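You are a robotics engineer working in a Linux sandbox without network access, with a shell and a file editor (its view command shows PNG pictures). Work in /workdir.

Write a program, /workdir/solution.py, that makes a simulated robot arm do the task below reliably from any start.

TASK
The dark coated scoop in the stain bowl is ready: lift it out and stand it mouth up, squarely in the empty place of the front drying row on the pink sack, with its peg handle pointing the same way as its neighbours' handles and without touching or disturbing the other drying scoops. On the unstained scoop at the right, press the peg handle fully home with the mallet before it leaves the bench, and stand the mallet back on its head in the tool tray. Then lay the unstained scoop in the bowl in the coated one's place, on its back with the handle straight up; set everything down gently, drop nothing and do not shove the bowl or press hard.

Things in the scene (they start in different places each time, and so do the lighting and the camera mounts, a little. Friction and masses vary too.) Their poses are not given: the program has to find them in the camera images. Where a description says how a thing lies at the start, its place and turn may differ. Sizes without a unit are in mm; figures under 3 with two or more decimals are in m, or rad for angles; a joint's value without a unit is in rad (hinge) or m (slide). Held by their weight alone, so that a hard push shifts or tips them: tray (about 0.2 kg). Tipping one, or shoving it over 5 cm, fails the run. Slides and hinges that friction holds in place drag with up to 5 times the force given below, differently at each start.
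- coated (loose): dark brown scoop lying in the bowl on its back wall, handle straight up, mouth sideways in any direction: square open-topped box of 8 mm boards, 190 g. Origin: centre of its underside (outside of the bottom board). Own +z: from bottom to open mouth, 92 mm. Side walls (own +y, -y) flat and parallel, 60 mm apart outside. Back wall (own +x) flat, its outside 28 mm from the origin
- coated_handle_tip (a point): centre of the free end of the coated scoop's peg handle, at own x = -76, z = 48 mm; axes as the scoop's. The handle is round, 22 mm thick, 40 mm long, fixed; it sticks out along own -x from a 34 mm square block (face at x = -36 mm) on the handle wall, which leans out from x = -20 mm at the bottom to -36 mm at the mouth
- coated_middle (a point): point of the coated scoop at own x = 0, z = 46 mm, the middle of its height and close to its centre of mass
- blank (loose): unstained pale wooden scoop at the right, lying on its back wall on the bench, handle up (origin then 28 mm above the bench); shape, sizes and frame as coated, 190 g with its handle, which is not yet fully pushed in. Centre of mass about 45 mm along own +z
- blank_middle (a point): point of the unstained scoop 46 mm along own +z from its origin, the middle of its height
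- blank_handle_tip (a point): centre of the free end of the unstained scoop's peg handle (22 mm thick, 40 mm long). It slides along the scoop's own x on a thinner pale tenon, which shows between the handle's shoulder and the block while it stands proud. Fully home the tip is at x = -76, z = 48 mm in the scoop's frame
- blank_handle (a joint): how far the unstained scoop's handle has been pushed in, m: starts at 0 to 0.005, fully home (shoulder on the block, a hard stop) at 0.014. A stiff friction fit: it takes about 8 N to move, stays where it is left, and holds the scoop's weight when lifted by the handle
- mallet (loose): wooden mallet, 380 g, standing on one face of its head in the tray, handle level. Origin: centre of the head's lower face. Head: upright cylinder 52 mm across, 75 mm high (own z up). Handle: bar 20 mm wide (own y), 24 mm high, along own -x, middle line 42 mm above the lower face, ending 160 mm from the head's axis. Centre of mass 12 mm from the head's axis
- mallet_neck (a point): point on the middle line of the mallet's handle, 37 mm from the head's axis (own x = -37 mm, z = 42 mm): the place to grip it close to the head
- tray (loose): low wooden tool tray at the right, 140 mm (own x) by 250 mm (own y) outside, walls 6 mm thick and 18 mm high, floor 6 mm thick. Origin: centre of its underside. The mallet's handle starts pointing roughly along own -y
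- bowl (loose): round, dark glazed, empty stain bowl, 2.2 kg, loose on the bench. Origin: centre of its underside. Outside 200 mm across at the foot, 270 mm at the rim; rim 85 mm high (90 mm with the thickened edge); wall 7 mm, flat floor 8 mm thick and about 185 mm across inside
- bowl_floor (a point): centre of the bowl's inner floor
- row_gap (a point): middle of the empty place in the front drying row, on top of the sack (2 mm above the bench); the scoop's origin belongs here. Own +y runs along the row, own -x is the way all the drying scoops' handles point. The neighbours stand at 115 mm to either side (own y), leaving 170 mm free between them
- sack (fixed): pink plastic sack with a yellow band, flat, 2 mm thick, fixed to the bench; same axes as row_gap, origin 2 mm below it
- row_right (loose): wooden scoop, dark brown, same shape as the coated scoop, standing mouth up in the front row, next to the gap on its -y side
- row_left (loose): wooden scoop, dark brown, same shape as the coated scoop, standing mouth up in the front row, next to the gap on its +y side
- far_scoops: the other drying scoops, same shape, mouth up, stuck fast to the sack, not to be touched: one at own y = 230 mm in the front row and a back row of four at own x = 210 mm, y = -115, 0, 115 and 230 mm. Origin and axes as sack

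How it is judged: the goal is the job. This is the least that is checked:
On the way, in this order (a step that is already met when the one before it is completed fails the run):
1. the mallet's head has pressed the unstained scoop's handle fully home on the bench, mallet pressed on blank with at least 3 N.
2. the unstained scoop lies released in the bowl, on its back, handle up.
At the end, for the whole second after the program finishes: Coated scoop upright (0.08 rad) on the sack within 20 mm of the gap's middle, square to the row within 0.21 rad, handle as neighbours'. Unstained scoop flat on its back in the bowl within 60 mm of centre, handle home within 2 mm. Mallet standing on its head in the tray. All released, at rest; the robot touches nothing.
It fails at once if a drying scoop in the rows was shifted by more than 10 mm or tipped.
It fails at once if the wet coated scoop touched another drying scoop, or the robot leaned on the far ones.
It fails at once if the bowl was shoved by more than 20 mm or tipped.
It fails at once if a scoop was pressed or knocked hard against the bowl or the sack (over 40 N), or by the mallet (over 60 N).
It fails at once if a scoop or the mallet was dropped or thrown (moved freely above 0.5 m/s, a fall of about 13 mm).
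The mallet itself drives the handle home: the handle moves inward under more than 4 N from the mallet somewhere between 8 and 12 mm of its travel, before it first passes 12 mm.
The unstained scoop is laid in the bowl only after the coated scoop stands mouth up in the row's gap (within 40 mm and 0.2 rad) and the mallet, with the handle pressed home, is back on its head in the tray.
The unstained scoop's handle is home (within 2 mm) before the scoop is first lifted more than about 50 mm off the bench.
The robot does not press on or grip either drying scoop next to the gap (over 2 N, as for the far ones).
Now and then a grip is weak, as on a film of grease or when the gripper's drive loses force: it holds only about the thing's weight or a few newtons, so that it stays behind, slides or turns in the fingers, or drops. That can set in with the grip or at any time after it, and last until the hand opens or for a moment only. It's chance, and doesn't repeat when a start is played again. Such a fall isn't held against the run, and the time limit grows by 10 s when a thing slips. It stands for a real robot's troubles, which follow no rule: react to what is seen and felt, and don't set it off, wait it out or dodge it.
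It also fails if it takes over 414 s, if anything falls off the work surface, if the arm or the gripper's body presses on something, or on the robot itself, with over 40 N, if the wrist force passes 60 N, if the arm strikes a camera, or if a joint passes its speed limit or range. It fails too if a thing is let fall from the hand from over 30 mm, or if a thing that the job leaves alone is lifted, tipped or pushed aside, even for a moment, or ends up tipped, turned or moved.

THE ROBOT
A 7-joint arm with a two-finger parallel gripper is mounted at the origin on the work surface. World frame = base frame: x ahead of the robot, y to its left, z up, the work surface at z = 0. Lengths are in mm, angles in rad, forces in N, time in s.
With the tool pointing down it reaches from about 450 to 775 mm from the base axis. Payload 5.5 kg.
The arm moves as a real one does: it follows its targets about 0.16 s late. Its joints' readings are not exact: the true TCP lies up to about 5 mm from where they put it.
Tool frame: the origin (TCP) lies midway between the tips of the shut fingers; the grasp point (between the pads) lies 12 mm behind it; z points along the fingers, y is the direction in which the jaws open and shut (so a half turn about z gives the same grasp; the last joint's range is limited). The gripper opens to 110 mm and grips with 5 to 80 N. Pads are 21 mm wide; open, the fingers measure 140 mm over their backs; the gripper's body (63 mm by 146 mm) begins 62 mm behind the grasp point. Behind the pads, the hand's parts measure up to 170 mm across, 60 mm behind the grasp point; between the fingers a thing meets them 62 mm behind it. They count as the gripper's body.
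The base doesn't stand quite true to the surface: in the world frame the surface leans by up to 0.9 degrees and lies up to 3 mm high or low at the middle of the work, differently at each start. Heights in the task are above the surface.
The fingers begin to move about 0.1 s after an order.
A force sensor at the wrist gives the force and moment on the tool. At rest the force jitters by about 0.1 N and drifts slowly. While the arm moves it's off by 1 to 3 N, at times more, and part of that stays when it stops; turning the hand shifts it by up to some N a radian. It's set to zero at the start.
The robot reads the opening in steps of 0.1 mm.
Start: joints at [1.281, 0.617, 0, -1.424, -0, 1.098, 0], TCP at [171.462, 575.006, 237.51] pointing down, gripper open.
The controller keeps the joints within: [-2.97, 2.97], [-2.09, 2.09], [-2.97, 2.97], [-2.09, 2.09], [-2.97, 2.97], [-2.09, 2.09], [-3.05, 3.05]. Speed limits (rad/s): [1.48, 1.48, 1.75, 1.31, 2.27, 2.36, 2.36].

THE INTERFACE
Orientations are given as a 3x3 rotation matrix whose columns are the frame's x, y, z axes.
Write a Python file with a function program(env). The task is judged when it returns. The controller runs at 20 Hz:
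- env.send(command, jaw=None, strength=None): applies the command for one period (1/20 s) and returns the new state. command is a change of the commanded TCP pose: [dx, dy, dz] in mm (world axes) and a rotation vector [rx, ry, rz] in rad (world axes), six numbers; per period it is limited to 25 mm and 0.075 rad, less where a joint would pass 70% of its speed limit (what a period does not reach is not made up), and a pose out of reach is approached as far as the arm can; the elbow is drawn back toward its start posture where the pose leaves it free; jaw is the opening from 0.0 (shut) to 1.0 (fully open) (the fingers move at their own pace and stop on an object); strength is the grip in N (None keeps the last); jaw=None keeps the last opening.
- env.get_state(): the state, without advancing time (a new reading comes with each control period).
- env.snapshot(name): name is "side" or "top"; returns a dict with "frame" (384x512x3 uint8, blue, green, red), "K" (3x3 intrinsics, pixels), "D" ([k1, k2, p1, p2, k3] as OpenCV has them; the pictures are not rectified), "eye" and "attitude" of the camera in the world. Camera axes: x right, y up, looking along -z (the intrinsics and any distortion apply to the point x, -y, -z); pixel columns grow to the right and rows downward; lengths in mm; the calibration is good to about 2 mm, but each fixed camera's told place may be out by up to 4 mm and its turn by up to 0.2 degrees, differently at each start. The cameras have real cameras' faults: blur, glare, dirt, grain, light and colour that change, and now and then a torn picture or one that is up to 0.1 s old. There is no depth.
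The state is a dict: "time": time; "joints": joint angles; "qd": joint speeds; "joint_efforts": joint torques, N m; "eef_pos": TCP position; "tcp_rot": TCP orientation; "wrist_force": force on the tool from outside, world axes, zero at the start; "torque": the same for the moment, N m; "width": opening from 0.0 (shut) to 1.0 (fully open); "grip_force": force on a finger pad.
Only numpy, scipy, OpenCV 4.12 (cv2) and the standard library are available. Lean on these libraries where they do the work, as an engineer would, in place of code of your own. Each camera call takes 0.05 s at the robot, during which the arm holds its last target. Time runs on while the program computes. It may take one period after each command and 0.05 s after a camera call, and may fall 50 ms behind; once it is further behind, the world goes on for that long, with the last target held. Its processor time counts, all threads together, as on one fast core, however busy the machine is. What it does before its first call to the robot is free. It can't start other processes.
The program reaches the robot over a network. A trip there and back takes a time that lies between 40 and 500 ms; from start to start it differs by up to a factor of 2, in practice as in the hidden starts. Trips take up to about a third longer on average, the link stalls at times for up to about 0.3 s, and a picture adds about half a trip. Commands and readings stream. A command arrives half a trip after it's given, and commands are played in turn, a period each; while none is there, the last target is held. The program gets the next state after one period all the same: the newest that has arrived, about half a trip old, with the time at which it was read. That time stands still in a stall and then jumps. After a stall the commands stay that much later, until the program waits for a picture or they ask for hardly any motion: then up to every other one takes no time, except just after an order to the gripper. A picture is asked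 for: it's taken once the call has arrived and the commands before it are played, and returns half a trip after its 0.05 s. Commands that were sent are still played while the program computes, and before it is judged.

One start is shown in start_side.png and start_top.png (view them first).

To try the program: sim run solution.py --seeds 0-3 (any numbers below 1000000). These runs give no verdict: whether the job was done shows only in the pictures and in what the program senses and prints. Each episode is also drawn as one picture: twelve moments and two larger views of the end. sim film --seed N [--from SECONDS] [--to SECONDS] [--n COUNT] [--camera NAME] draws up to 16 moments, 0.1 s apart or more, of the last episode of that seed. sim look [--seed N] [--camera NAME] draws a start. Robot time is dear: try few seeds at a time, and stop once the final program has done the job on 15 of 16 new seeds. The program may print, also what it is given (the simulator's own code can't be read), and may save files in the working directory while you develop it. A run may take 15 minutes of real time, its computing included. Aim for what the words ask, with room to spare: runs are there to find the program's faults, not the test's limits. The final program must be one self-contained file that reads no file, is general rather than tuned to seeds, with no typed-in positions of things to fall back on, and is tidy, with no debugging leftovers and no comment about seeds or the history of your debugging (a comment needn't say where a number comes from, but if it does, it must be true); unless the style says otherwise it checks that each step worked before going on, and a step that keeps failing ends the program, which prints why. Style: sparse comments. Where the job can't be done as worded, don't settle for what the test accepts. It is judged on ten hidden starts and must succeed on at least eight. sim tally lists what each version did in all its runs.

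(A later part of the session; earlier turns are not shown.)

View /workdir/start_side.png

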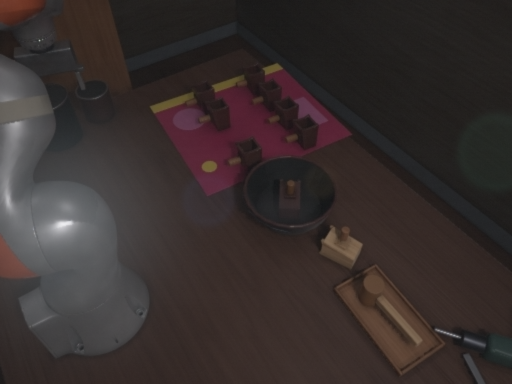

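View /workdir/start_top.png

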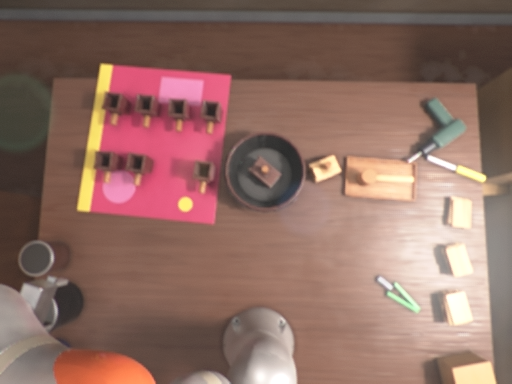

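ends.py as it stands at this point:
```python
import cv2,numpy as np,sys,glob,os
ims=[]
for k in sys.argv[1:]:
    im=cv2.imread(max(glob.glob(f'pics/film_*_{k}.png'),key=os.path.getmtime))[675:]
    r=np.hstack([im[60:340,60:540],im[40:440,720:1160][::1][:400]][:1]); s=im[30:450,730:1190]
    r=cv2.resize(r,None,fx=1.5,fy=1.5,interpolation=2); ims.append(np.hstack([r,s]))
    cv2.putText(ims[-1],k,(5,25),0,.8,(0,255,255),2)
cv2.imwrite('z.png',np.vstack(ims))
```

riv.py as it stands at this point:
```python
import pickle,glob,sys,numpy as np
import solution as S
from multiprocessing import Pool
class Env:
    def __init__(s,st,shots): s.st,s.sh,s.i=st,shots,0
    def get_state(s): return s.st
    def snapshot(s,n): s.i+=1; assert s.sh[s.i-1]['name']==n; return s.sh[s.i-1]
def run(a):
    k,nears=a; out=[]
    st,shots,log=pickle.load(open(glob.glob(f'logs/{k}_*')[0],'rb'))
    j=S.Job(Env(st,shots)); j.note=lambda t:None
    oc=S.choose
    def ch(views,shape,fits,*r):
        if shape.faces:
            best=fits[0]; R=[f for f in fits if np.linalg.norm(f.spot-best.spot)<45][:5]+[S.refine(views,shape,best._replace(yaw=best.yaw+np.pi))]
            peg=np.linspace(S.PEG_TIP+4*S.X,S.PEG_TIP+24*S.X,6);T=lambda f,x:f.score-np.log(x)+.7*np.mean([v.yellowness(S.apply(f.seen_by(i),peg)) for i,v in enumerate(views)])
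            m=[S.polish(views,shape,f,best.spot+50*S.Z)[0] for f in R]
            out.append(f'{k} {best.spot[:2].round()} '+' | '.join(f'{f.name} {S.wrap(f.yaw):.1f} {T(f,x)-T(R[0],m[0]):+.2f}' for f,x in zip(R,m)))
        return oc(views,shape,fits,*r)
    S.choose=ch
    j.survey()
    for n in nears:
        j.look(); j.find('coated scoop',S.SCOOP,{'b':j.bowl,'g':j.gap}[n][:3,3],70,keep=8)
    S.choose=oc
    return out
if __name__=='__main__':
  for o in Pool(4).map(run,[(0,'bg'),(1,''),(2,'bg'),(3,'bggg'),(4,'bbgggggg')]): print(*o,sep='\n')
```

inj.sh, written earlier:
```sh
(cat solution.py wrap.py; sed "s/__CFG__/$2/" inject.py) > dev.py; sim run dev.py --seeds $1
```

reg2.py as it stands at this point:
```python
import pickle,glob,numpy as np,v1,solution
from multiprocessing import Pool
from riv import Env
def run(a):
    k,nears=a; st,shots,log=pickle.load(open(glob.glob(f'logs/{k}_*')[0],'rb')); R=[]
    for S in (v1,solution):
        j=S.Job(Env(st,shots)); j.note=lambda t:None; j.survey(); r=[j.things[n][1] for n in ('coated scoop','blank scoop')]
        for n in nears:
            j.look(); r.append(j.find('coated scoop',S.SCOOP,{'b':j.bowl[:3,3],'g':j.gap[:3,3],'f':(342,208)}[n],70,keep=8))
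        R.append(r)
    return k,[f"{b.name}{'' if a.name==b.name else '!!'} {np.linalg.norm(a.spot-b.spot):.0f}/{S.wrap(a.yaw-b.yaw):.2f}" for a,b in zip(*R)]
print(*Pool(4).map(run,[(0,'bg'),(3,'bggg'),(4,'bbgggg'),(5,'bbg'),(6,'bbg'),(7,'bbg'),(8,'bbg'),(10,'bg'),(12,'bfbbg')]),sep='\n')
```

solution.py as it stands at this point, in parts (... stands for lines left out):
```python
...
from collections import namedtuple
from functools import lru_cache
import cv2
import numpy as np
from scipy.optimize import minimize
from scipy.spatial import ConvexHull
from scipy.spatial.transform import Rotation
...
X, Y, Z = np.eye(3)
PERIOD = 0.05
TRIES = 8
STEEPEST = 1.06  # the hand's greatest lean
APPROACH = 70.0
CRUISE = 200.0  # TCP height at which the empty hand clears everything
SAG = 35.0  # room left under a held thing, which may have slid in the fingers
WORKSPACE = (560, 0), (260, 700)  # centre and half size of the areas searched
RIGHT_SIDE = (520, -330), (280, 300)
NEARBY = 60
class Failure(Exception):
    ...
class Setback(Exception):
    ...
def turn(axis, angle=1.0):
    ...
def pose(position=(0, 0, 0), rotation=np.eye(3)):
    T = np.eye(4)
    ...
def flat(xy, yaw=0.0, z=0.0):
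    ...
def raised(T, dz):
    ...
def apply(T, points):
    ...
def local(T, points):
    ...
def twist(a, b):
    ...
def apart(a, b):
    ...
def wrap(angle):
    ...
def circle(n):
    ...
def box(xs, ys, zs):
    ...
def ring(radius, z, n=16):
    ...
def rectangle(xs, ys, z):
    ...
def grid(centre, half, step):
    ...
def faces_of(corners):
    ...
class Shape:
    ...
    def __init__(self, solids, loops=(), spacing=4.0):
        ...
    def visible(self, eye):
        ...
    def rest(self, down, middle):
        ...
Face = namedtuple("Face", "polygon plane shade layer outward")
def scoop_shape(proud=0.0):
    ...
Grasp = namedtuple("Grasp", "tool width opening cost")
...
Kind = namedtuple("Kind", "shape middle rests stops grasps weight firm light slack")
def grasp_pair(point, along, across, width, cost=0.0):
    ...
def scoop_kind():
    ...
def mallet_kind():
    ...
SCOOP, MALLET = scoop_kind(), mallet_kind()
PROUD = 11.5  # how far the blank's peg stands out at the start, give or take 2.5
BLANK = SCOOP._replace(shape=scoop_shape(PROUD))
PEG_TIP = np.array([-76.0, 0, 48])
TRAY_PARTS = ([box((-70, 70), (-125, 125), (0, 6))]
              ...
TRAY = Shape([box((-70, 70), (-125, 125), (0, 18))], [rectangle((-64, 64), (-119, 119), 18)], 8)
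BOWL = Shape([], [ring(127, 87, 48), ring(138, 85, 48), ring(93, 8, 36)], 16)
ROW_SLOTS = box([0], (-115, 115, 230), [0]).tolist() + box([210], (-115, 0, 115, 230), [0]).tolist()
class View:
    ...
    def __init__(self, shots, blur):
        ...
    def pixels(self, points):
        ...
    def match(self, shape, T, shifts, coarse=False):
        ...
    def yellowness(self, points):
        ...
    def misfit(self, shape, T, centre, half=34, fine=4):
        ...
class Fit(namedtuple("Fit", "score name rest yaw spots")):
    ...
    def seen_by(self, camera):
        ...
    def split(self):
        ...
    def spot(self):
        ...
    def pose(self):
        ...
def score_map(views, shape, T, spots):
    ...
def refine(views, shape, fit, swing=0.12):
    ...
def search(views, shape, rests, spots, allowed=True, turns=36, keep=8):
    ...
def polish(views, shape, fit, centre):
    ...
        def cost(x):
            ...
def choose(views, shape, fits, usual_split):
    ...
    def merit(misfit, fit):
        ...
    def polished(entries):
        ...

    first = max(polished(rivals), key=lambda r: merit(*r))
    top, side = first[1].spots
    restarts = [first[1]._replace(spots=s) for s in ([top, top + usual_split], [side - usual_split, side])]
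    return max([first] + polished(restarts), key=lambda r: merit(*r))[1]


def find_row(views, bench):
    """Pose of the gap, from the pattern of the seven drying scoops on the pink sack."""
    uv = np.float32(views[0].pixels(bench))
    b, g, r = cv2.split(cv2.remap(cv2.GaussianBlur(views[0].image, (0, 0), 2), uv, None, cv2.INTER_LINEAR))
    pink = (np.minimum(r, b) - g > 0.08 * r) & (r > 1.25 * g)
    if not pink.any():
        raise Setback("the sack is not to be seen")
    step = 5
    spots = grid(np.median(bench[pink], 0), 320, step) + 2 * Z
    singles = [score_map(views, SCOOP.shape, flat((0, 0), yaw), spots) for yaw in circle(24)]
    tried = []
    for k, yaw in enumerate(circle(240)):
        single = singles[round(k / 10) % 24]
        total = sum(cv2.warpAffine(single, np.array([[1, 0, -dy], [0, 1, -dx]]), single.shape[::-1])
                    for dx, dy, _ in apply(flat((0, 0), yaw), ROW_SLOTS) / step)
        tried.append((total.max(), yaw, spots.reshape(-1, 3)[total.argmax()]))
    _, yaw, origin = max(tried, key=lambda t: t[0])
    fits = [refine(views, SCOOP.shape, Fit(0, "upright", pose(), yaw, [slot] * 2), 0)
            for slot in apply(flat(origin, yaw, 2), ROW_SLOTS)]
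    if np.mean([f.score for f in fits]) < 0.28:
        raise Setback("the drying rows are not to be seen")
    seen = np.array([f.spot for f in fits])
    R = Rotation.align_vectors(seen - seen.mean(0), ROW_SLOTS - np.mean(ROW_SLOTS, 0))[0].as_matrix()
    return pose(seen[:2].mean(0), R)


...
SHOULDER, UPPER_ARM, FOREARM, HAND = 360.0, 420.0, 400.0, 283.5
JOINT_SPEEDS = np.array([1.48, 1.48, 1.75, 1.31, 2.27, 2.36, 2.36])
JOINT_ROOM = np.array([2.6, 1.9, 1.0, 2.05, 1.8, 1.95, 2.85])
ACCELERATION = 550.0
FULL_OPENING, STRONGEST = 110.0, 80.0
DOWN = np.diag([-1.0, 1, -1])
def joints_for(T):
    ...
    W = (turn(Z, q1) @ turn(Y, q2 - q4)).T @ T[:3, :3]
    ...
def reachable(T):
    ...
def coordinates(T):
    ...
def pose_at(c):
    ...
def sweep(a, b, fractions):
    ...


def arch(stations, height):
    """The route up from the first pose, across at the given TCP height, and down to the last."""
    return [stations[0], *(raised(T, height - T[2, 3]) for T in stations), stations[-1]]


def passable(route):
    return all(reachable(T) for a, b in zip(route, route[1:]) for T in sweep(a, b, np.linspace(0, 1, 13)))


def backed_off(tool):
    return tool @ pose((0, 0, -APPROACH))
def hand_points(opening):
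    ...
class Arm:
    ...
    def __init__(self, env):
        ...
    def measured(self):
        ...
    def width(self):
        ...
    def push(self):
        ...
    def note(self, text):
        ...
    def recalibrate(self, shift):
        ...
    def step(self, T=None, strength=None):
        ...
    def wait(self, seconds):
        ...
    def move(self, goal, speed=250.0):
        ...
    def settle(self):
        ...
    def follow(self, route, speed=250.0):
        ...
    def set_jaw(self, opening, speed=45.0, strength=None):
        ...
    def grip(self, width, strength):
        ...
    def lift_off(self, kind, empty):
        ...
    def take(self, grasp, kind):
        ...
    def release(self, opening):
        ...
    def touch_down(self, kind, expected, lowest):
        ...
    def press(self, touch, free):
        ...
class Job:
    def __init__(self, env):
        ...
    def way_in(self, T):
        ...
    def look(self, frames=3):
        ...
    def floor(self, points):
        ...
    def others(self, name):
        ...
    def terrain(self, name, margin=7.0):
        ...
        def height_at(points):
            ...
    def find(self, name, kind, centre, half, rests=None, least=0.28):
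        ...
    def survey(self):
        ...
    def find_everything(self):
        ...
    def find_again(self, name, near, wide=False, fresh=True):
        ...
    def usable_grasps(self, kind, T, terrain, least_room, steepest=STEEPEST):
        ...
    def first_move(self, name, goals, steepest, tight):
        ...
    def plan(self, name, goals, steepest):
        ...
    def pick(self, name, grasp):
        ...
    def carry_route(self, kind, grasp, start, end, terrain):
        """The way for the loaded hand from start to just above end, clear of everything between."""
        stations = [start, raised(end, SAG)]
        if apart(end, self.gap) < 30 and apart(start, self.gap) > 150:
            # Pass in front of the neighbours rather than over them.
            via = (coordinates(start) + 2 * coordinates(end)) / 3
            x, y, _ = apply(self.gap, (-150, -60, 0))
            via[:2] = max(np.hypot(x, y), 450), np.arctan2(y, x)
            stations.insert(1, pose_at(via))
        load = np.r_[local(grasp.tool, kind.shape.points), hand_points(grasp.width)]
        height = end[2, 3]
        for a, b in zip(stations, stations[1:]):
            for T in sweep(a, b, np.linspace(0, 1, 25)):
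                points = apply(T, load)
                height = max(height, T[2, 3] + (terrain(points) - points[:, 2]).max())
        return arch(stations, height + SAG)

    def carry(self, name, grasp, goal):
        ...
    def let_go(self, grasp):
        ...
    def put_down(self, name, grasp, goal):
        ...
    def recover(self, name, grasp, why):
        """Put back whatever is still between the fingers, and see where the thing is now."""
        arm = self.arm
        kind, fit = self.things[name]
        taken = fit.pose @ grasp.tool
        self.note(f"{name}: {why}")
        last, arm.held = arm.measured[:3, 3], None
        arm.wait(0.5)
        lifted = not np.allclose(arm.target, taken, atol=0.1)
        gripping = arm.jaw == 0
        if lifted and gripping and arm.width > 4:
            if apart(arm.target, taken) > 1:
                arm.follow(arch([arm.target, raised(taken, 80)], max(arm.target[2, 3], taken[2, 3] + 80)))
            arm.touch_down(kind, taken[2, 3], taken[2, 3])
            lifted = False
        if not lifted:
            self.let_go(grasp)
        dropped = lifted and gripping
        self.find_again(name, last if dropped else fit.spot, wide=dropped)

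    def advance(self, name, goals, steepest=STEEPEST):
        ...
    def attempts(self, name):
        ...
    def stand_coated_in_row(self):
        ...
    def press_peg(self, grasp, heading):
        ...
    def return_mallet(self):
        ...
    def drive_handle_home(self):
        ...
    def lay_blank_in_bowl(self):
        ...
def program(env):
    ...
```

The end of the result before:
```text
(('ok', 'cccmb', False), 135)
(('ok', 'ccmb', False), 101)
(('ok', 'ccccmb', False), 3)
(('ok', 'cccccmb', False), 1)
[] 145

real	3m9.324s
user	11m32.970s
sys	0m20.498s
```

```bash
cd /workdir; python3 - <<'E'
s=open('solution.py').read()
a="                arm.follow(arch([arm.target, raised(taken, 80)], max(arm.target[2, 3], taken[2, 3] + 80)))\n"
assert a in s
s=s.replace(a,"                self.carry(name, grasp, raised(fit.pose, 20))\n")
a=s.index("def arch(");b=s.index("def passable")
s=s[:a]+s[b:]
s=s.replace("        return arch(stations, height + SAG)\n","        return [start, *(raised(T, height + SAG - T[2, 3]) for T in stations), stations[-1]]\n")
open('solution.py','w').write(s)
E
awk 'length>120' solution.py; (sim run solution.py --seeds 204-204 > a.txt) ; cat a.txt; sh inj.sh 0-2 "{'347_-7':('c','coated scoop',2,2.2),'364_25':('cb','blank scoop',1,2.6),'341_-17':('m','mallet',1,2.0)}"; python3 ends.py 204 0 1 2
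```

View /workdir/z.png

```text
seed 204: ran (254.74 s, 13.25 s of it while the program computed)
  peaks (forces smoothed over 0.04 s; joint_speed as a share of its limit): {'wrist_N': 22.81, 'joint_speed': 0.46}
  printed:
       8.2 s  mallet: head at [ 591. -367.], turned 1.57, match 0.91
       9.0 s  coated scoop: back at [646.  36.], turned -0.49, match 0.60
      12.0 s  blank scoop: back at [ 489. -168.], turned -1.84, match 0.67
      23.4 s  the hold is weak, gripping anew
      53.0 s  coated scoop: back at [642.  57.], turned -1.03, match 0.55
      91.9 s  coated scoop: upright at [664.  12.], turned -1.31, match 0.55
     132.5 s  coated scoop: upright at [574. 364.], turned -0.11, match 0.45
     132.5 s  the coated scoop stands 3 mm from the gap's middle
     179.9 s  peg pressed 12.2 mm, up to 26 N: home
     211.4 s  mallet: head at [ 593. -367.], turned 1.56, match 0.90
     212.2 s  blank scoop: back at [ 489. -168.], turned -1.85, match 0.68
     253.2 s  blank scoop: back at [649.  38.], turned -2.10, match 0.54
     253.2 s  the blank scoop lies 2 mm from the bowl's centre
     253.2 s  done
seed 204 drawn, picture: /workdir/pics/film_49_204.png
1 run
seed 0: ran (198.16 s, 17.86 s of it while the program computed)
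  peaks (forces smoothed over 0.04 s; joint_speed as a share of its limit): {'wrist_N': 14.96, 'joint_speed': 0.55}
  printed:
       7.9 s  mallet: head at [ 551. -368.], turned 1.38, match 0.92
       8.7 s  coated scoop: back at [563.   7.], turned -1.92, match 0.65
      10.6 s  blank scoop: back at [ 539. -192.], turned -0.43, match 0.78
      50.1 s  coated scoop: upright at [572. -15.], turned -1.31, match 0.64
      66.9 s  coated scoop: it slipped in the fingers
      80.7 s  coated scoop: back at [557. -38.], turned -1.65, match 0.57
     118.5 s  coated scoop: back at [565.  34.], turned -1.59, match 0.66
     157.0 s  coated scoop: upright at [570. -18.], turned -1.32, match 0.64
     196.5 s  coated scoop: upright at [579. 334.], turned -0.18, match 0.48
     196.5 s  the coated scoop stands 4 mm from the gap's middle
     196.5 s  done
    /workdir/logs/19_347_-7.pkl
seed 1: ran (341.19 s, 29.72 s of it while the program computed)
  peaks (forces smoothed over 0.04 s; joint_speed as a share of its limit): {'wrist_N': 16.36, 'joint_speed': 0.51}
  printed:
       8.3 s  mallet: head at [ 618. -234.], turned 1.55, match 0.96
       8.8 s  coated scoop: back at [628.   8.], turned -1.76, match 0.61
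      10.5 s  blank scoop: back at [ 464. -370.], turned 1.39, match 0.78
      22.9 s  the hold is weak, gripping anew
      55.8 s  coated scoop: upright at [638. -17.], turned -1.31, match 0.66
      96.6 s  coated scoop: upright at [568. 372.], turned 0.09, match 0.53
      96.6 s  the coated scoop stands 6 mm from the gap's middle
     116.3 s  blank scoop: it slipped in the fingers
     130.7 s  the blank scoop is not to be seen
     143.2 s  blank scoop: back at [ 557. -235.], turned 1.52, match 0.42
     155.5 s  blank scoop: the fingers closed to 0.4 mm, not 22 mm
     171.6 s  blank scoop: back at [ 561. -231.], turned 1.48, match 0.42
     183.8 s  blank scoop: the fingers closed to 0.4 mm, not 22 mm
     200.0 s  blank scoop: back at [ 561. -229.], turned 1.49, match 0.42
     212.4 s  blank scoop: the fingers closed to 0.4 mm, not 22 mm
     227.9 s  blank scoop: back at [ 562. -227.], turned 1.49, match 0.42
     240.2 s  blank scoop: the fingers closed to 0.4 mm, not 22 mm
     256.2 s  blank scoop: back at [ 563. -225.], turned 1.49, match 0.43
     268.6 s  blank scoop: the fingers closed to 15.1 mm, not 22 mm
     284.4 s  blank scoop: back at [ 564. -223.], turned 1.48, match 0.43
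     296.6 s  blank scoop: the fingers closed to 15.6 mm, not 22 mm
     311.9 s  blank scoop: back at [ 564. -221.], turned 1.49, match 0.42
     324.1 s  blank scoop: the fingers closed to 15.1 mm, not 22 mm
     339.5 s  blank scoop: back at [ 572. -217.], turned 1.47, match 0.44
     339.5 s  stopped: the blank scoop is still not as it should be after 8 tries
    /workdir/logs/20_364_25.pkl
seed 2: ran (44.41 s, 6.97 s of it while the program computed)
  peaks (forces smoothed over 0.04 s; joint_speed as a share of its limit): {'wrist_N': 4.95, 'joint_speed': 0.44}
  printed:
       8.4 s  mallet: head at [ 662. -251.], turned 0.82, match 0.84
       9.0 s  coated scoop: back at [647.   7.], turned 2.94, match 0.61
      10.8 s  blank scoop: back at [ 484. -180.], turned 0.16, match 0.71
      29.4 s  mallet: it slipped in the fingers
      42.6 s  mallet: left at [ 504. -212.], turned 0.84, match 0.99
      42.9 s  stopped: there is no way to take hold of the mallet as it lies (left)
    /workdir/logs/18_341_-17.pkl
seed 0 drawn, picture: /workdir/pics/film_52_0.png
seed 1 drawn, picture: /workdir/pics/film_52_1.png
seed 2 drawn, picture: /workdir/pics/film_52_2.png
3 run
```

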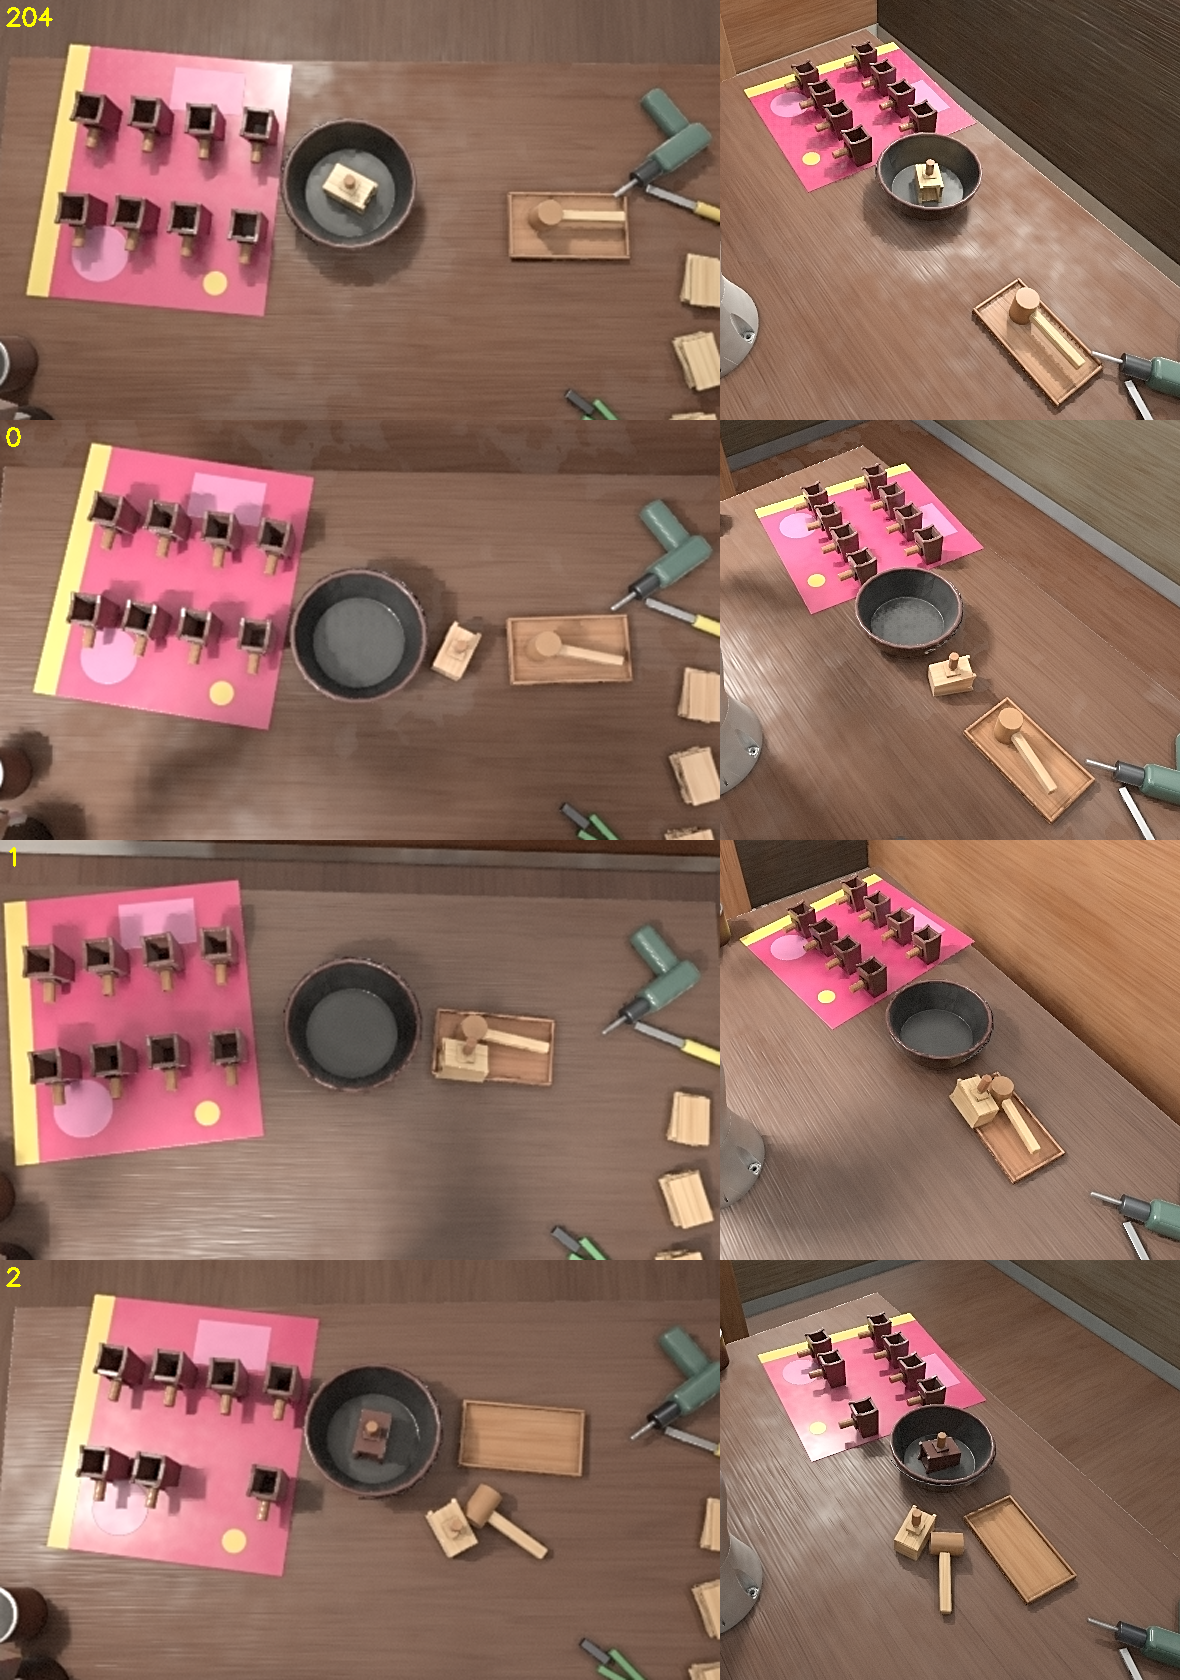

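```bash
cd /workdir; cp solution.py v3.py; python3 - <<'E'
s=open('solution.py').read()
def rep(a,b):
    global s
    assert s.count(a)==1,(s.count(a),a); s=s.replace(a,b)
rep('''def find_row(''','''def propped(views, shape, fit):
    """A fallen scoop may lean on something: the same fit tilted, if that explains the pictures clearly better."""
    centre = fit.spot + 50 * Z

    def tilted(x):
        rest = pose(rotation=turn(x[4:] / 50)) @ fit.rest
        return fit._replace(rest=raised(rest, -apply(rest, np.vstack(shape.solids))[:, 2].min()),
                            spots=[spot + np.r_[d, 0] for spot, d in zip(fit.spots, (x[:2], x[2:4]))])

    def cost(x):
        guess = tilted(x)
        return sum(view.misfit(shape, guess.seen_by(i), centre) for i, view in enumerate(views))

    result = minimize(cost, np.zeros(7), method="Powell", bounds=[(-25, 25)] * 7, options=dict(xtol=0.5, maxfev=500))
    leaning = np.linalg.norm(result.x[4:6]) / 50 > 0.1 and result.fun < 0.92 * cost(np.zeros(7))
    return tilted(result.x) if leaning else fit


def find_row(''')
open('solution.py','w').write(s)
E
cat > tl.py <<'E'
import pickle,glob,time,cv2,numpy as np,solution as S
from riv import Env
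ims=[]
for k,i,name,near in ((20,3,'blank scoop',(557,-235)),(20,4,'blank scoop',(557,-235)),(20,7,'blank scoop',(557,-235)),(19,1,'coated scoop',(557,-38)),(11,3,'blank scoop',(417,-67)),(12,1,'coated scoop',(342,208)),(15,2,'coated scoop',(442,381)),(16,3,'blank scoop',(585,-54))):
    st,shots,log=pickle.load(open(glob.glob(f'logs/{k}_*')[0],'rb')); j=S.Job(Env(st,shots)); j.note=lambda t:None; j.survey()
    j.env.i=8+6*i; j.look(); K=j.things[name][0] if k!=11 else S.SCOOP
    if name[0]=='b': del j.things['coated scoop']
    f=j.find(name,K,near,60); t=time.time(); g=S.propped(j.views,K.shape,f); c=f.spot+50*S.Z
    m=lambda f:sum(v.misfit(K.shape,f.seen_by(i),c) for i,v in enumerate(j.views))
    print(k,f.name,round(time.time()-t,1),round(m(g)/m(f),2),[x.round(2) for x in S.twist(f.pose,g.pose)],g.split.round(),S.apply(f.pose,S.PEG_TIP).round(),S.apply(g.pose,S.PEG_TIP).round())
    r=[]
    for n,v in enumerate(j.views):
        u=v.pixels(c).astype(int)-35; im=cv2.resize(np.clip(v.image[u[1]:u[1]+70,u[0]:u[0]+70]*100,0,255).astype(np.uint8),None,fx=5,fy=5,interpolation=2)
        T=g.seen_by(n); idx,_=K.shape.visible(S.local(T,v.eye))
        for p in v.pixels(S.apply(T,K.shape.points[idx])): cv2.circle(im,tuple(((p-u+.5)*5).astype(int).tolist()),1,(255,0,0),-1)
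        r.append(im)
    ims.append(np.vstack(r))
cv2.imwrite('z.png',np.vstack([np.hstack(ims[:4]),np.hstack(ims[4:])]))
E
OMP_NUM_THREADS=1 python3 tl.py
```

View /workdir/z.png

```text
20 back 0.2 1.0 [array([0., 0., 0.]), array([0., 0., 0.])] [ 8. -4.  0.] [ 557. -232.  110.] [ 557. -232.  110.]
20 back 1.1 1.0 [array([0., 0., 0.]), array([0., 0., 0.])] [ 6. -4.  0.] [ 561. -228.  110.] [ 561. -228.  110.]
20 back 2.3 0.72 [array([2.69, 0.94, 7.02]), array([0.05, 0.27, 0.01])] [  0. -10.   0.] [ 563. -223.  110.] [ 586. -225.  115.]
19 back 1.7 1.0 [array([0., 0., 0.]), array([0., 0., 0.])] [-4. -3.  0.] [557. -41. 112.] [557. -41. 112.]
11 right 1.3 1.0 [array([0., 0., 0.]), array([0., 0., 0.])] [-1. -0.  0.] [394.   2.  38.] [394.   2.  38.]
12 right 1.5 1.0 [array([0., 0., 0.]), array([0., 0., 0.])] [-1. -3.  0.] [301. 269.  30.] [301. 269.  30.]
15 upright 0.2 1.0 [array([0., 0., 0.]), array([0., 0., 0.])] [1. 9. 0.] [372. 365.  50.] [372. 365.  50.]
16 back 0.6 1.0 [array([0., 0., 0.]), array([0., 0., 0.])] [0. 6. 0.] [584. -55. 112.] [584. -55. 112.]
```

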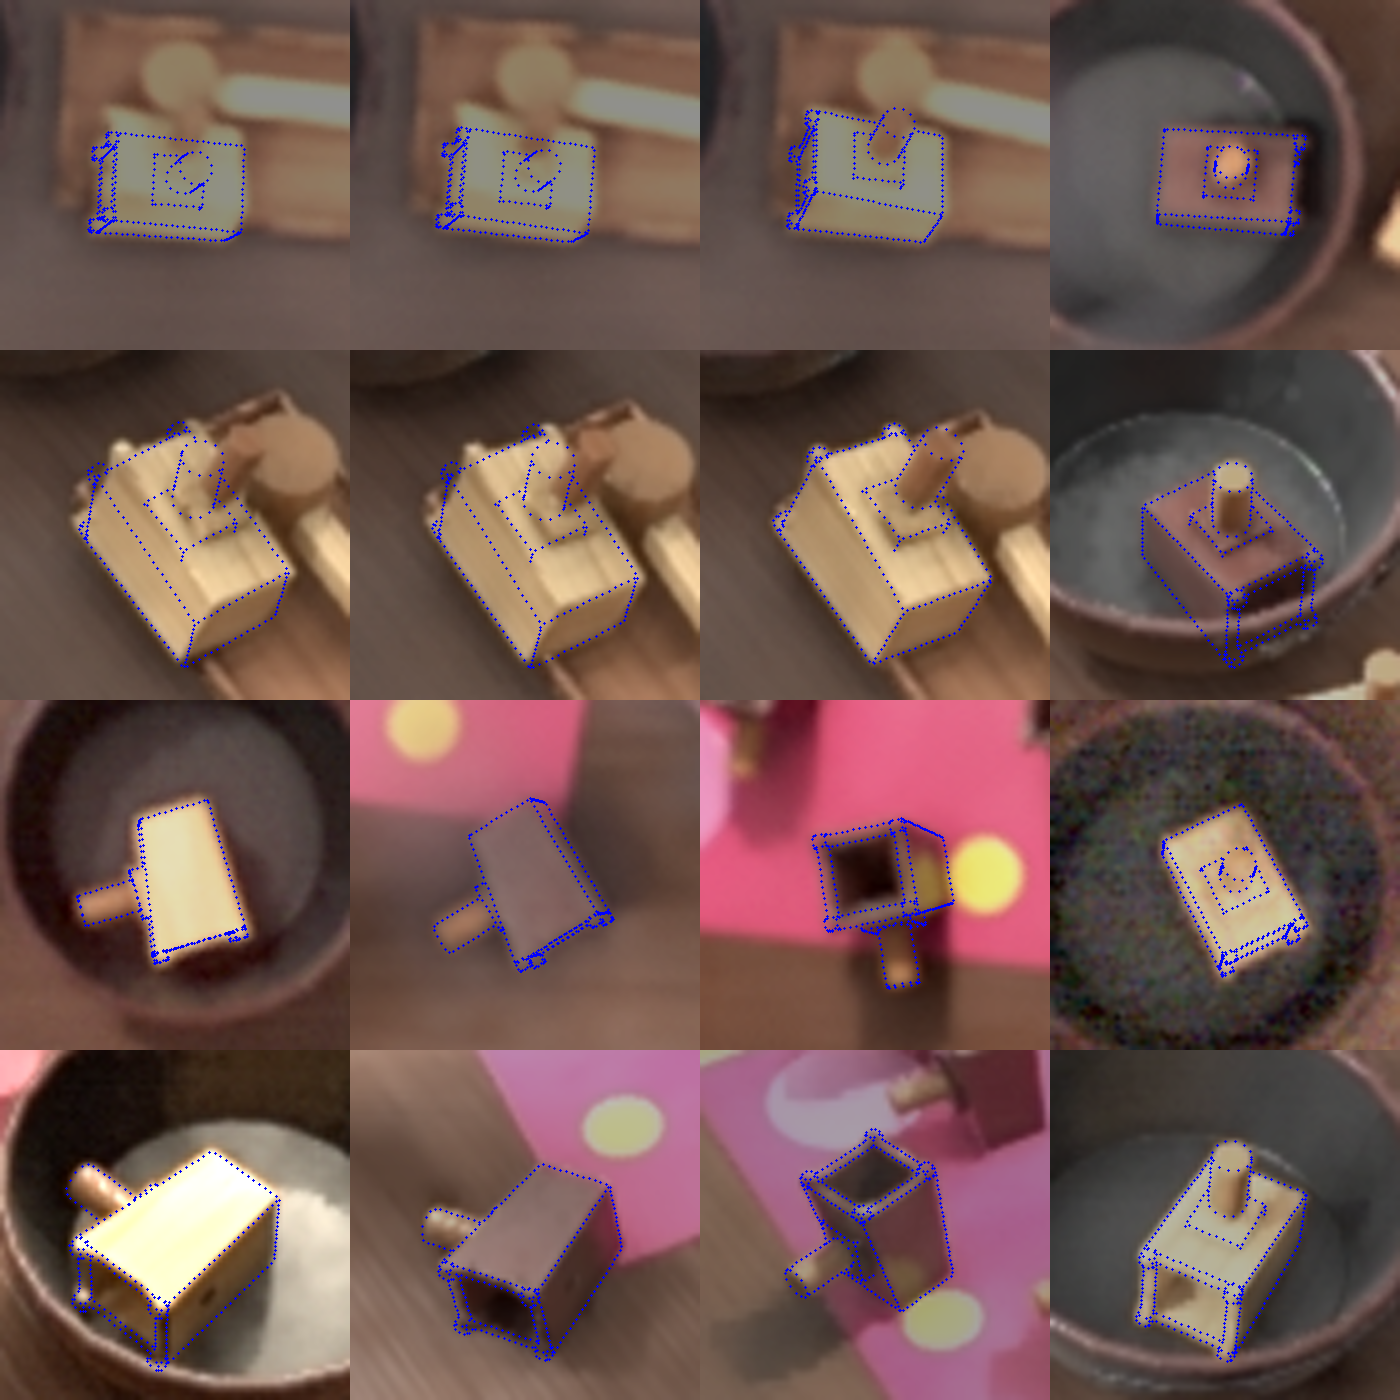

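```bash
cd /workdir; python3 - <<'E'
s=open('solution.py').read()
a=s.index("def propped");b=s.index("def find_row")
s=s[:a]+'''def propped(views, shape, fit):
    """A fallen thing may lean on something: the same fit tilted, if that matches the pictures clearly better."""
    def tilted(fit, angle):
        guesses = []
        for axis in ring(1, 0, 8):
            rest = pose(rotation=turn(axis, angle)) @ fit.rest
            rest = raised(rest, -apply(rest, np.vstack(shape.solids))[:, 2].min())
            guesses.append(refine(views, shape, fit._replace(rest=rest)))
        return guesses

    best = max(tilted(fit, 0.2) + tilted(fit, 0.4), key=lambda f: f.score)
    best = max([best] + tilted(best, 0.08), key=lambda f: f.score)
    return best if best.score > fit.score + 0.08 else fit


'''+s[b:]
open('solution.py','w').write(s)
E
sed -i "s/print(k,f.name,/print(k,f.name,round(f.score,2),round(g.score,2),/" tl.py; OMP_NUM_THREADS=1 python3 tl.py
```

```text
20 back 0.42 0.74 0.9 0.79 [array([2.63, 0.49, 8.02]), array([ 0.02,  0.32, -0.01])] [ 1. -8.  0.] [ 557. -232.  110.] [ 584. -233.  114.]
20 back 0.42 0.77 0.8 0.74 [array([ 2.79, -0.02,  7.2 ]), array([ 0.03,  0.28, -0.01])] [ 1. -8.  0.] [ 561. -228.  110.] [ 585. -231.  114.]
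20 back 0.43 0.75 0.8 0.74 [array([ 3.05, -0.4 ,  7.2 ]), array([0.02, 0.28, 0.01])] [ 0. -7.  0.] [ 563. -223.  110.] [ 587. -225.  114.]
19 back 0.57 0.57 0.9 1.0 [array([0., 0., 0.]), array([0., 0., 0.])] [-4. -3.  0.] [557. -41. 112.] [557. -41. 112.]
11 right 0.73 0.73 0.5 1.0 [array([0., 0., 0.]), array([0., 0., 0.])] [-1. -0.  0.] [394.   2.  38.] [394.   2.  38.]
12 right 0.63 0.63 0.7 1.0 [array([0., 0., 0.]), array([0., 0., 0.])] [-1. -3.  0.] [301. 269.  30.] [301. 269.  30.]
15 upright 0.57 0.57 1.0 1.0 [array([0., 0., 0.]), array([0., 0., 0.])] [1. 9. 0.] [372. 365.  50.] [372. 365.  50.]
16 back 0.61 0.61 0.9 1.0 [array([0., 0., 0.]), array([0., 0., 0.])] [0. 6. 0.] [584. -55. 112.] [584. -55. 112.]
```

```bash
cd /workdir; python3 - <<'E'
s=open('solution.py').read()
def rep(a,b):
    global s
    assert s.count(a)==1,(s.count(a),a); s=s.replace(a,b)
rep("    return best if best.score > fit.score + 0.08 else fit",'    return best._replace(name="propped") if best.score > fit.score + 0.08 else fit')
rep("        self.find_again(name, last if dropped else fit.spot, wide=dropped)\n","        fit = self.find_again(name, last if dropped else fit.spot, wide=dropped)\n        self.things[name] = kind, propped(self.views, kind.shape, fit)\n")
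open('solution.py','w').write(s)
E
awk 'length>120' solution.py; sh inj.sh 1-1 "{'364_25':('cb','blank scoop',1,2.6)}" | tail -12; sim run solution.py --seeds 300-303; python3 ends.py 300 301 302 303
```

View /workdir/z.png

```text
      50.5 s  coated scoop: upright at [638. -17.], turned -1.30, match 0.65
      91.2 s  coated scoop: upright at [568. 372.], turned 0.10, match 0.53
      91.2 s  the coated scoop stands 5 mm from the gap's middle
     111.0 s  blank scoop: it slipped in the fingers
     124.4 s  the blank scoop is not to be seen
     138.8 s  blank scoop: back at [ 556. -233.], turned 1.51, match 0.43
     181.1 s  blank scoop: back at [631.  12.], turned 1.58, match 0.76
     181.1 s  the blank scoop lies 2 mm from the bowl's centre
     181.1 s  done
    /workdir/logs/21_364_25.pkl
seed 1 drawn, picture: /workdir/pics/film_53_1.png
1 run
seed 300: ran (246.99 s, 11.65 s of it while the program computed)
  peaks (forces smoothed over 0.04 s; joint_speed as a share of its limit): {'wrist_N': 21.46, 'joint_speed': 0.5}
  printed:
       7.7 s  mallet: head at [ 509. -322.], turned 1.82, match 0.95
       8.2 s  coated scoop: back at [620. -97.], turned -0.01, match 0.79
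       9.9 s  blank scoop: back at [ 378. -316.], turned -0.55, match 0.77
      48.8 s  coated scoop: back at [ 614. -109.], turned 0.78, match 0.77
      90.6 s  coated scoop: upright at [633. -66.], turned 1.31, match 0.65
     131.4 s  coated scoop: upright at [575. 350.], turned -0.09, match 0.51
     131.4 s  the coated scoop stands 6 mm from the gap's middle
     175.2 s  peg pressed 11.8 mm, up to 24 N: home
     202.7 s  mallet: head at [ 509. -323.], turned 1.82, match 0.96
     203.6 s  blank scoop: back at [ 378. -316.], turned -0.56, match 0.77
     245.5 s  blank scoop: back at [626. -95.], turned -0.52, match 0.83
     245.5 s  the blank scoop lies 3 mm from the bowl's centre
     245.5 s  done
seed 301: ran (220.64 s, 10.81 s of it while the program computed)
  peaks (forces smoothed over 0.04 s; joint_speed as a share of its limit): {'wrist_N': 21.77, 'joint_speed': 0.53}
  printed:
       8.8 s  mallet: head at [ 582. -236.], turned 1.54, match 0.86
       9.6 s  coated scoop: back at [654. -31.], turned 1.53, match 0.66
      11.6 s  blank scoop: back at [ 395. -200.], turned 2.78, match 0.72
      54.0 s  coated scoop: upright at [665.   2.], turned 1.35, match 0.55
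      65.1 s  the hold is weak, gripping anew
      73.7 s  the hold is weak, gripping anew
     104.1 s  coated scoop: upright at [558. 320.], turned 0.13, match 0.43
     104.1 s  the coated scoop stands 1 mm from the gap's middle
     145.8 s  peg pressed 10.6 mm, up to 26 N: home
     175.7 s  mallet: head at [ 584. -236.], turned 1.53, match 0.83
     176.4 s  blank scoop: back at [ 395. -199.], turned 2.77, match 0.69
     219.1 s  blank scoop: back at [654. -30.], turned 3.13, match 0.63
     219.1 s  the blank scoop lies 3 mm from the bowl's centre
     219.1 s  done
seed 302: ran (213.12 s, 10.42 s of it while the program computed)
  peaks (forces smoothed over 0.04 s; joint_speed as a share of its limit): {'wrist_N': 21.92, 'joint_speed': 0.53}
  printed:
       9.0 s  mallet: head at [ 564. -336.], turned 1.90, match 0.92
       9.6 s  coated scoop: back at [491. -15.], turned -1.98, match 0.63
      11.3 s  blank scoop: back at [ 397. -392.], turned -0.42, match 0.73
      53.0 s  coated scoop: upright at [489. -44.], turned -1.82, match 0.64
      92.9 s  coated scoop: upright at [587. 354.], turned 0.01, match 0.46
      92.9 s  the coated scoop stands 4 mm from the gap's middle
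     137.2 s  peg pressed 11.3 mm, up to 23 N: home
     166.5 s  mallet: head at [ 568. -335.], turned 1.87, match 0.90
     167.6 s  blank scoop: back at [ 397. -393.], turned -0.41, match 0.72
     211.6 s  blank scoop: back at [495. -15.], turned 0.01, match 0.78
     211.6 s  the blank scoop lies 1 mm from the bowl's centre
     211.6 s  done
seed 303: ran (208.19 s, 9.88 s of it while the program computed)
  peaks (forces smoothed over 0.04 s; joint_speed as a share of its limit): {'wrist_N': 24.79, 'joint_speed': 0.48}
  printed:
       6.2 s  mallet: head at [ 550. -412.], turned 1.11, match 0.90
       6.7 s  coated scoop: back at [635. -66.], turned 1.88, match 0.69
       8.4 s  blank scoop: back at [ 527. -263.], turned -2.96, match 0.72
      46.9 s  coated scoop: upright at [648. -30.], turned 1.32, match 0.64
      85.7 s  coated scoop: upright at [484. 357.], turned -0.09, match 0.52
      85.7 s  the coated scoop stands 10 mm from the gap's middle
     136.5 s  peg pressed 13.6 mm, up to 22 N: home
     165.6 s  mallet: head at [ 553. -414.], turned 1.09, match 0.90
     166.7 s  blank scoop: back at [ 527. -263.], turned -2.96, match 0.72
     206.7 s  blank scoop: back at [637. -64.], turned 3.14, match 0.68
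     206.7 s  the blank scoop lies 1 mm from the bowl's centre
     206.7 s  done
seed 300 drawn, picture: /workdir/pics/film_57_300.png
seed 301 drawn, picture: /workdir/pics/film_57_301.png
seed 302 drawn, picture: /workdir/pics/film_57_302.png
seed 303 drawn, picture: /workdir/pics/film_57_303.png
4 run
```

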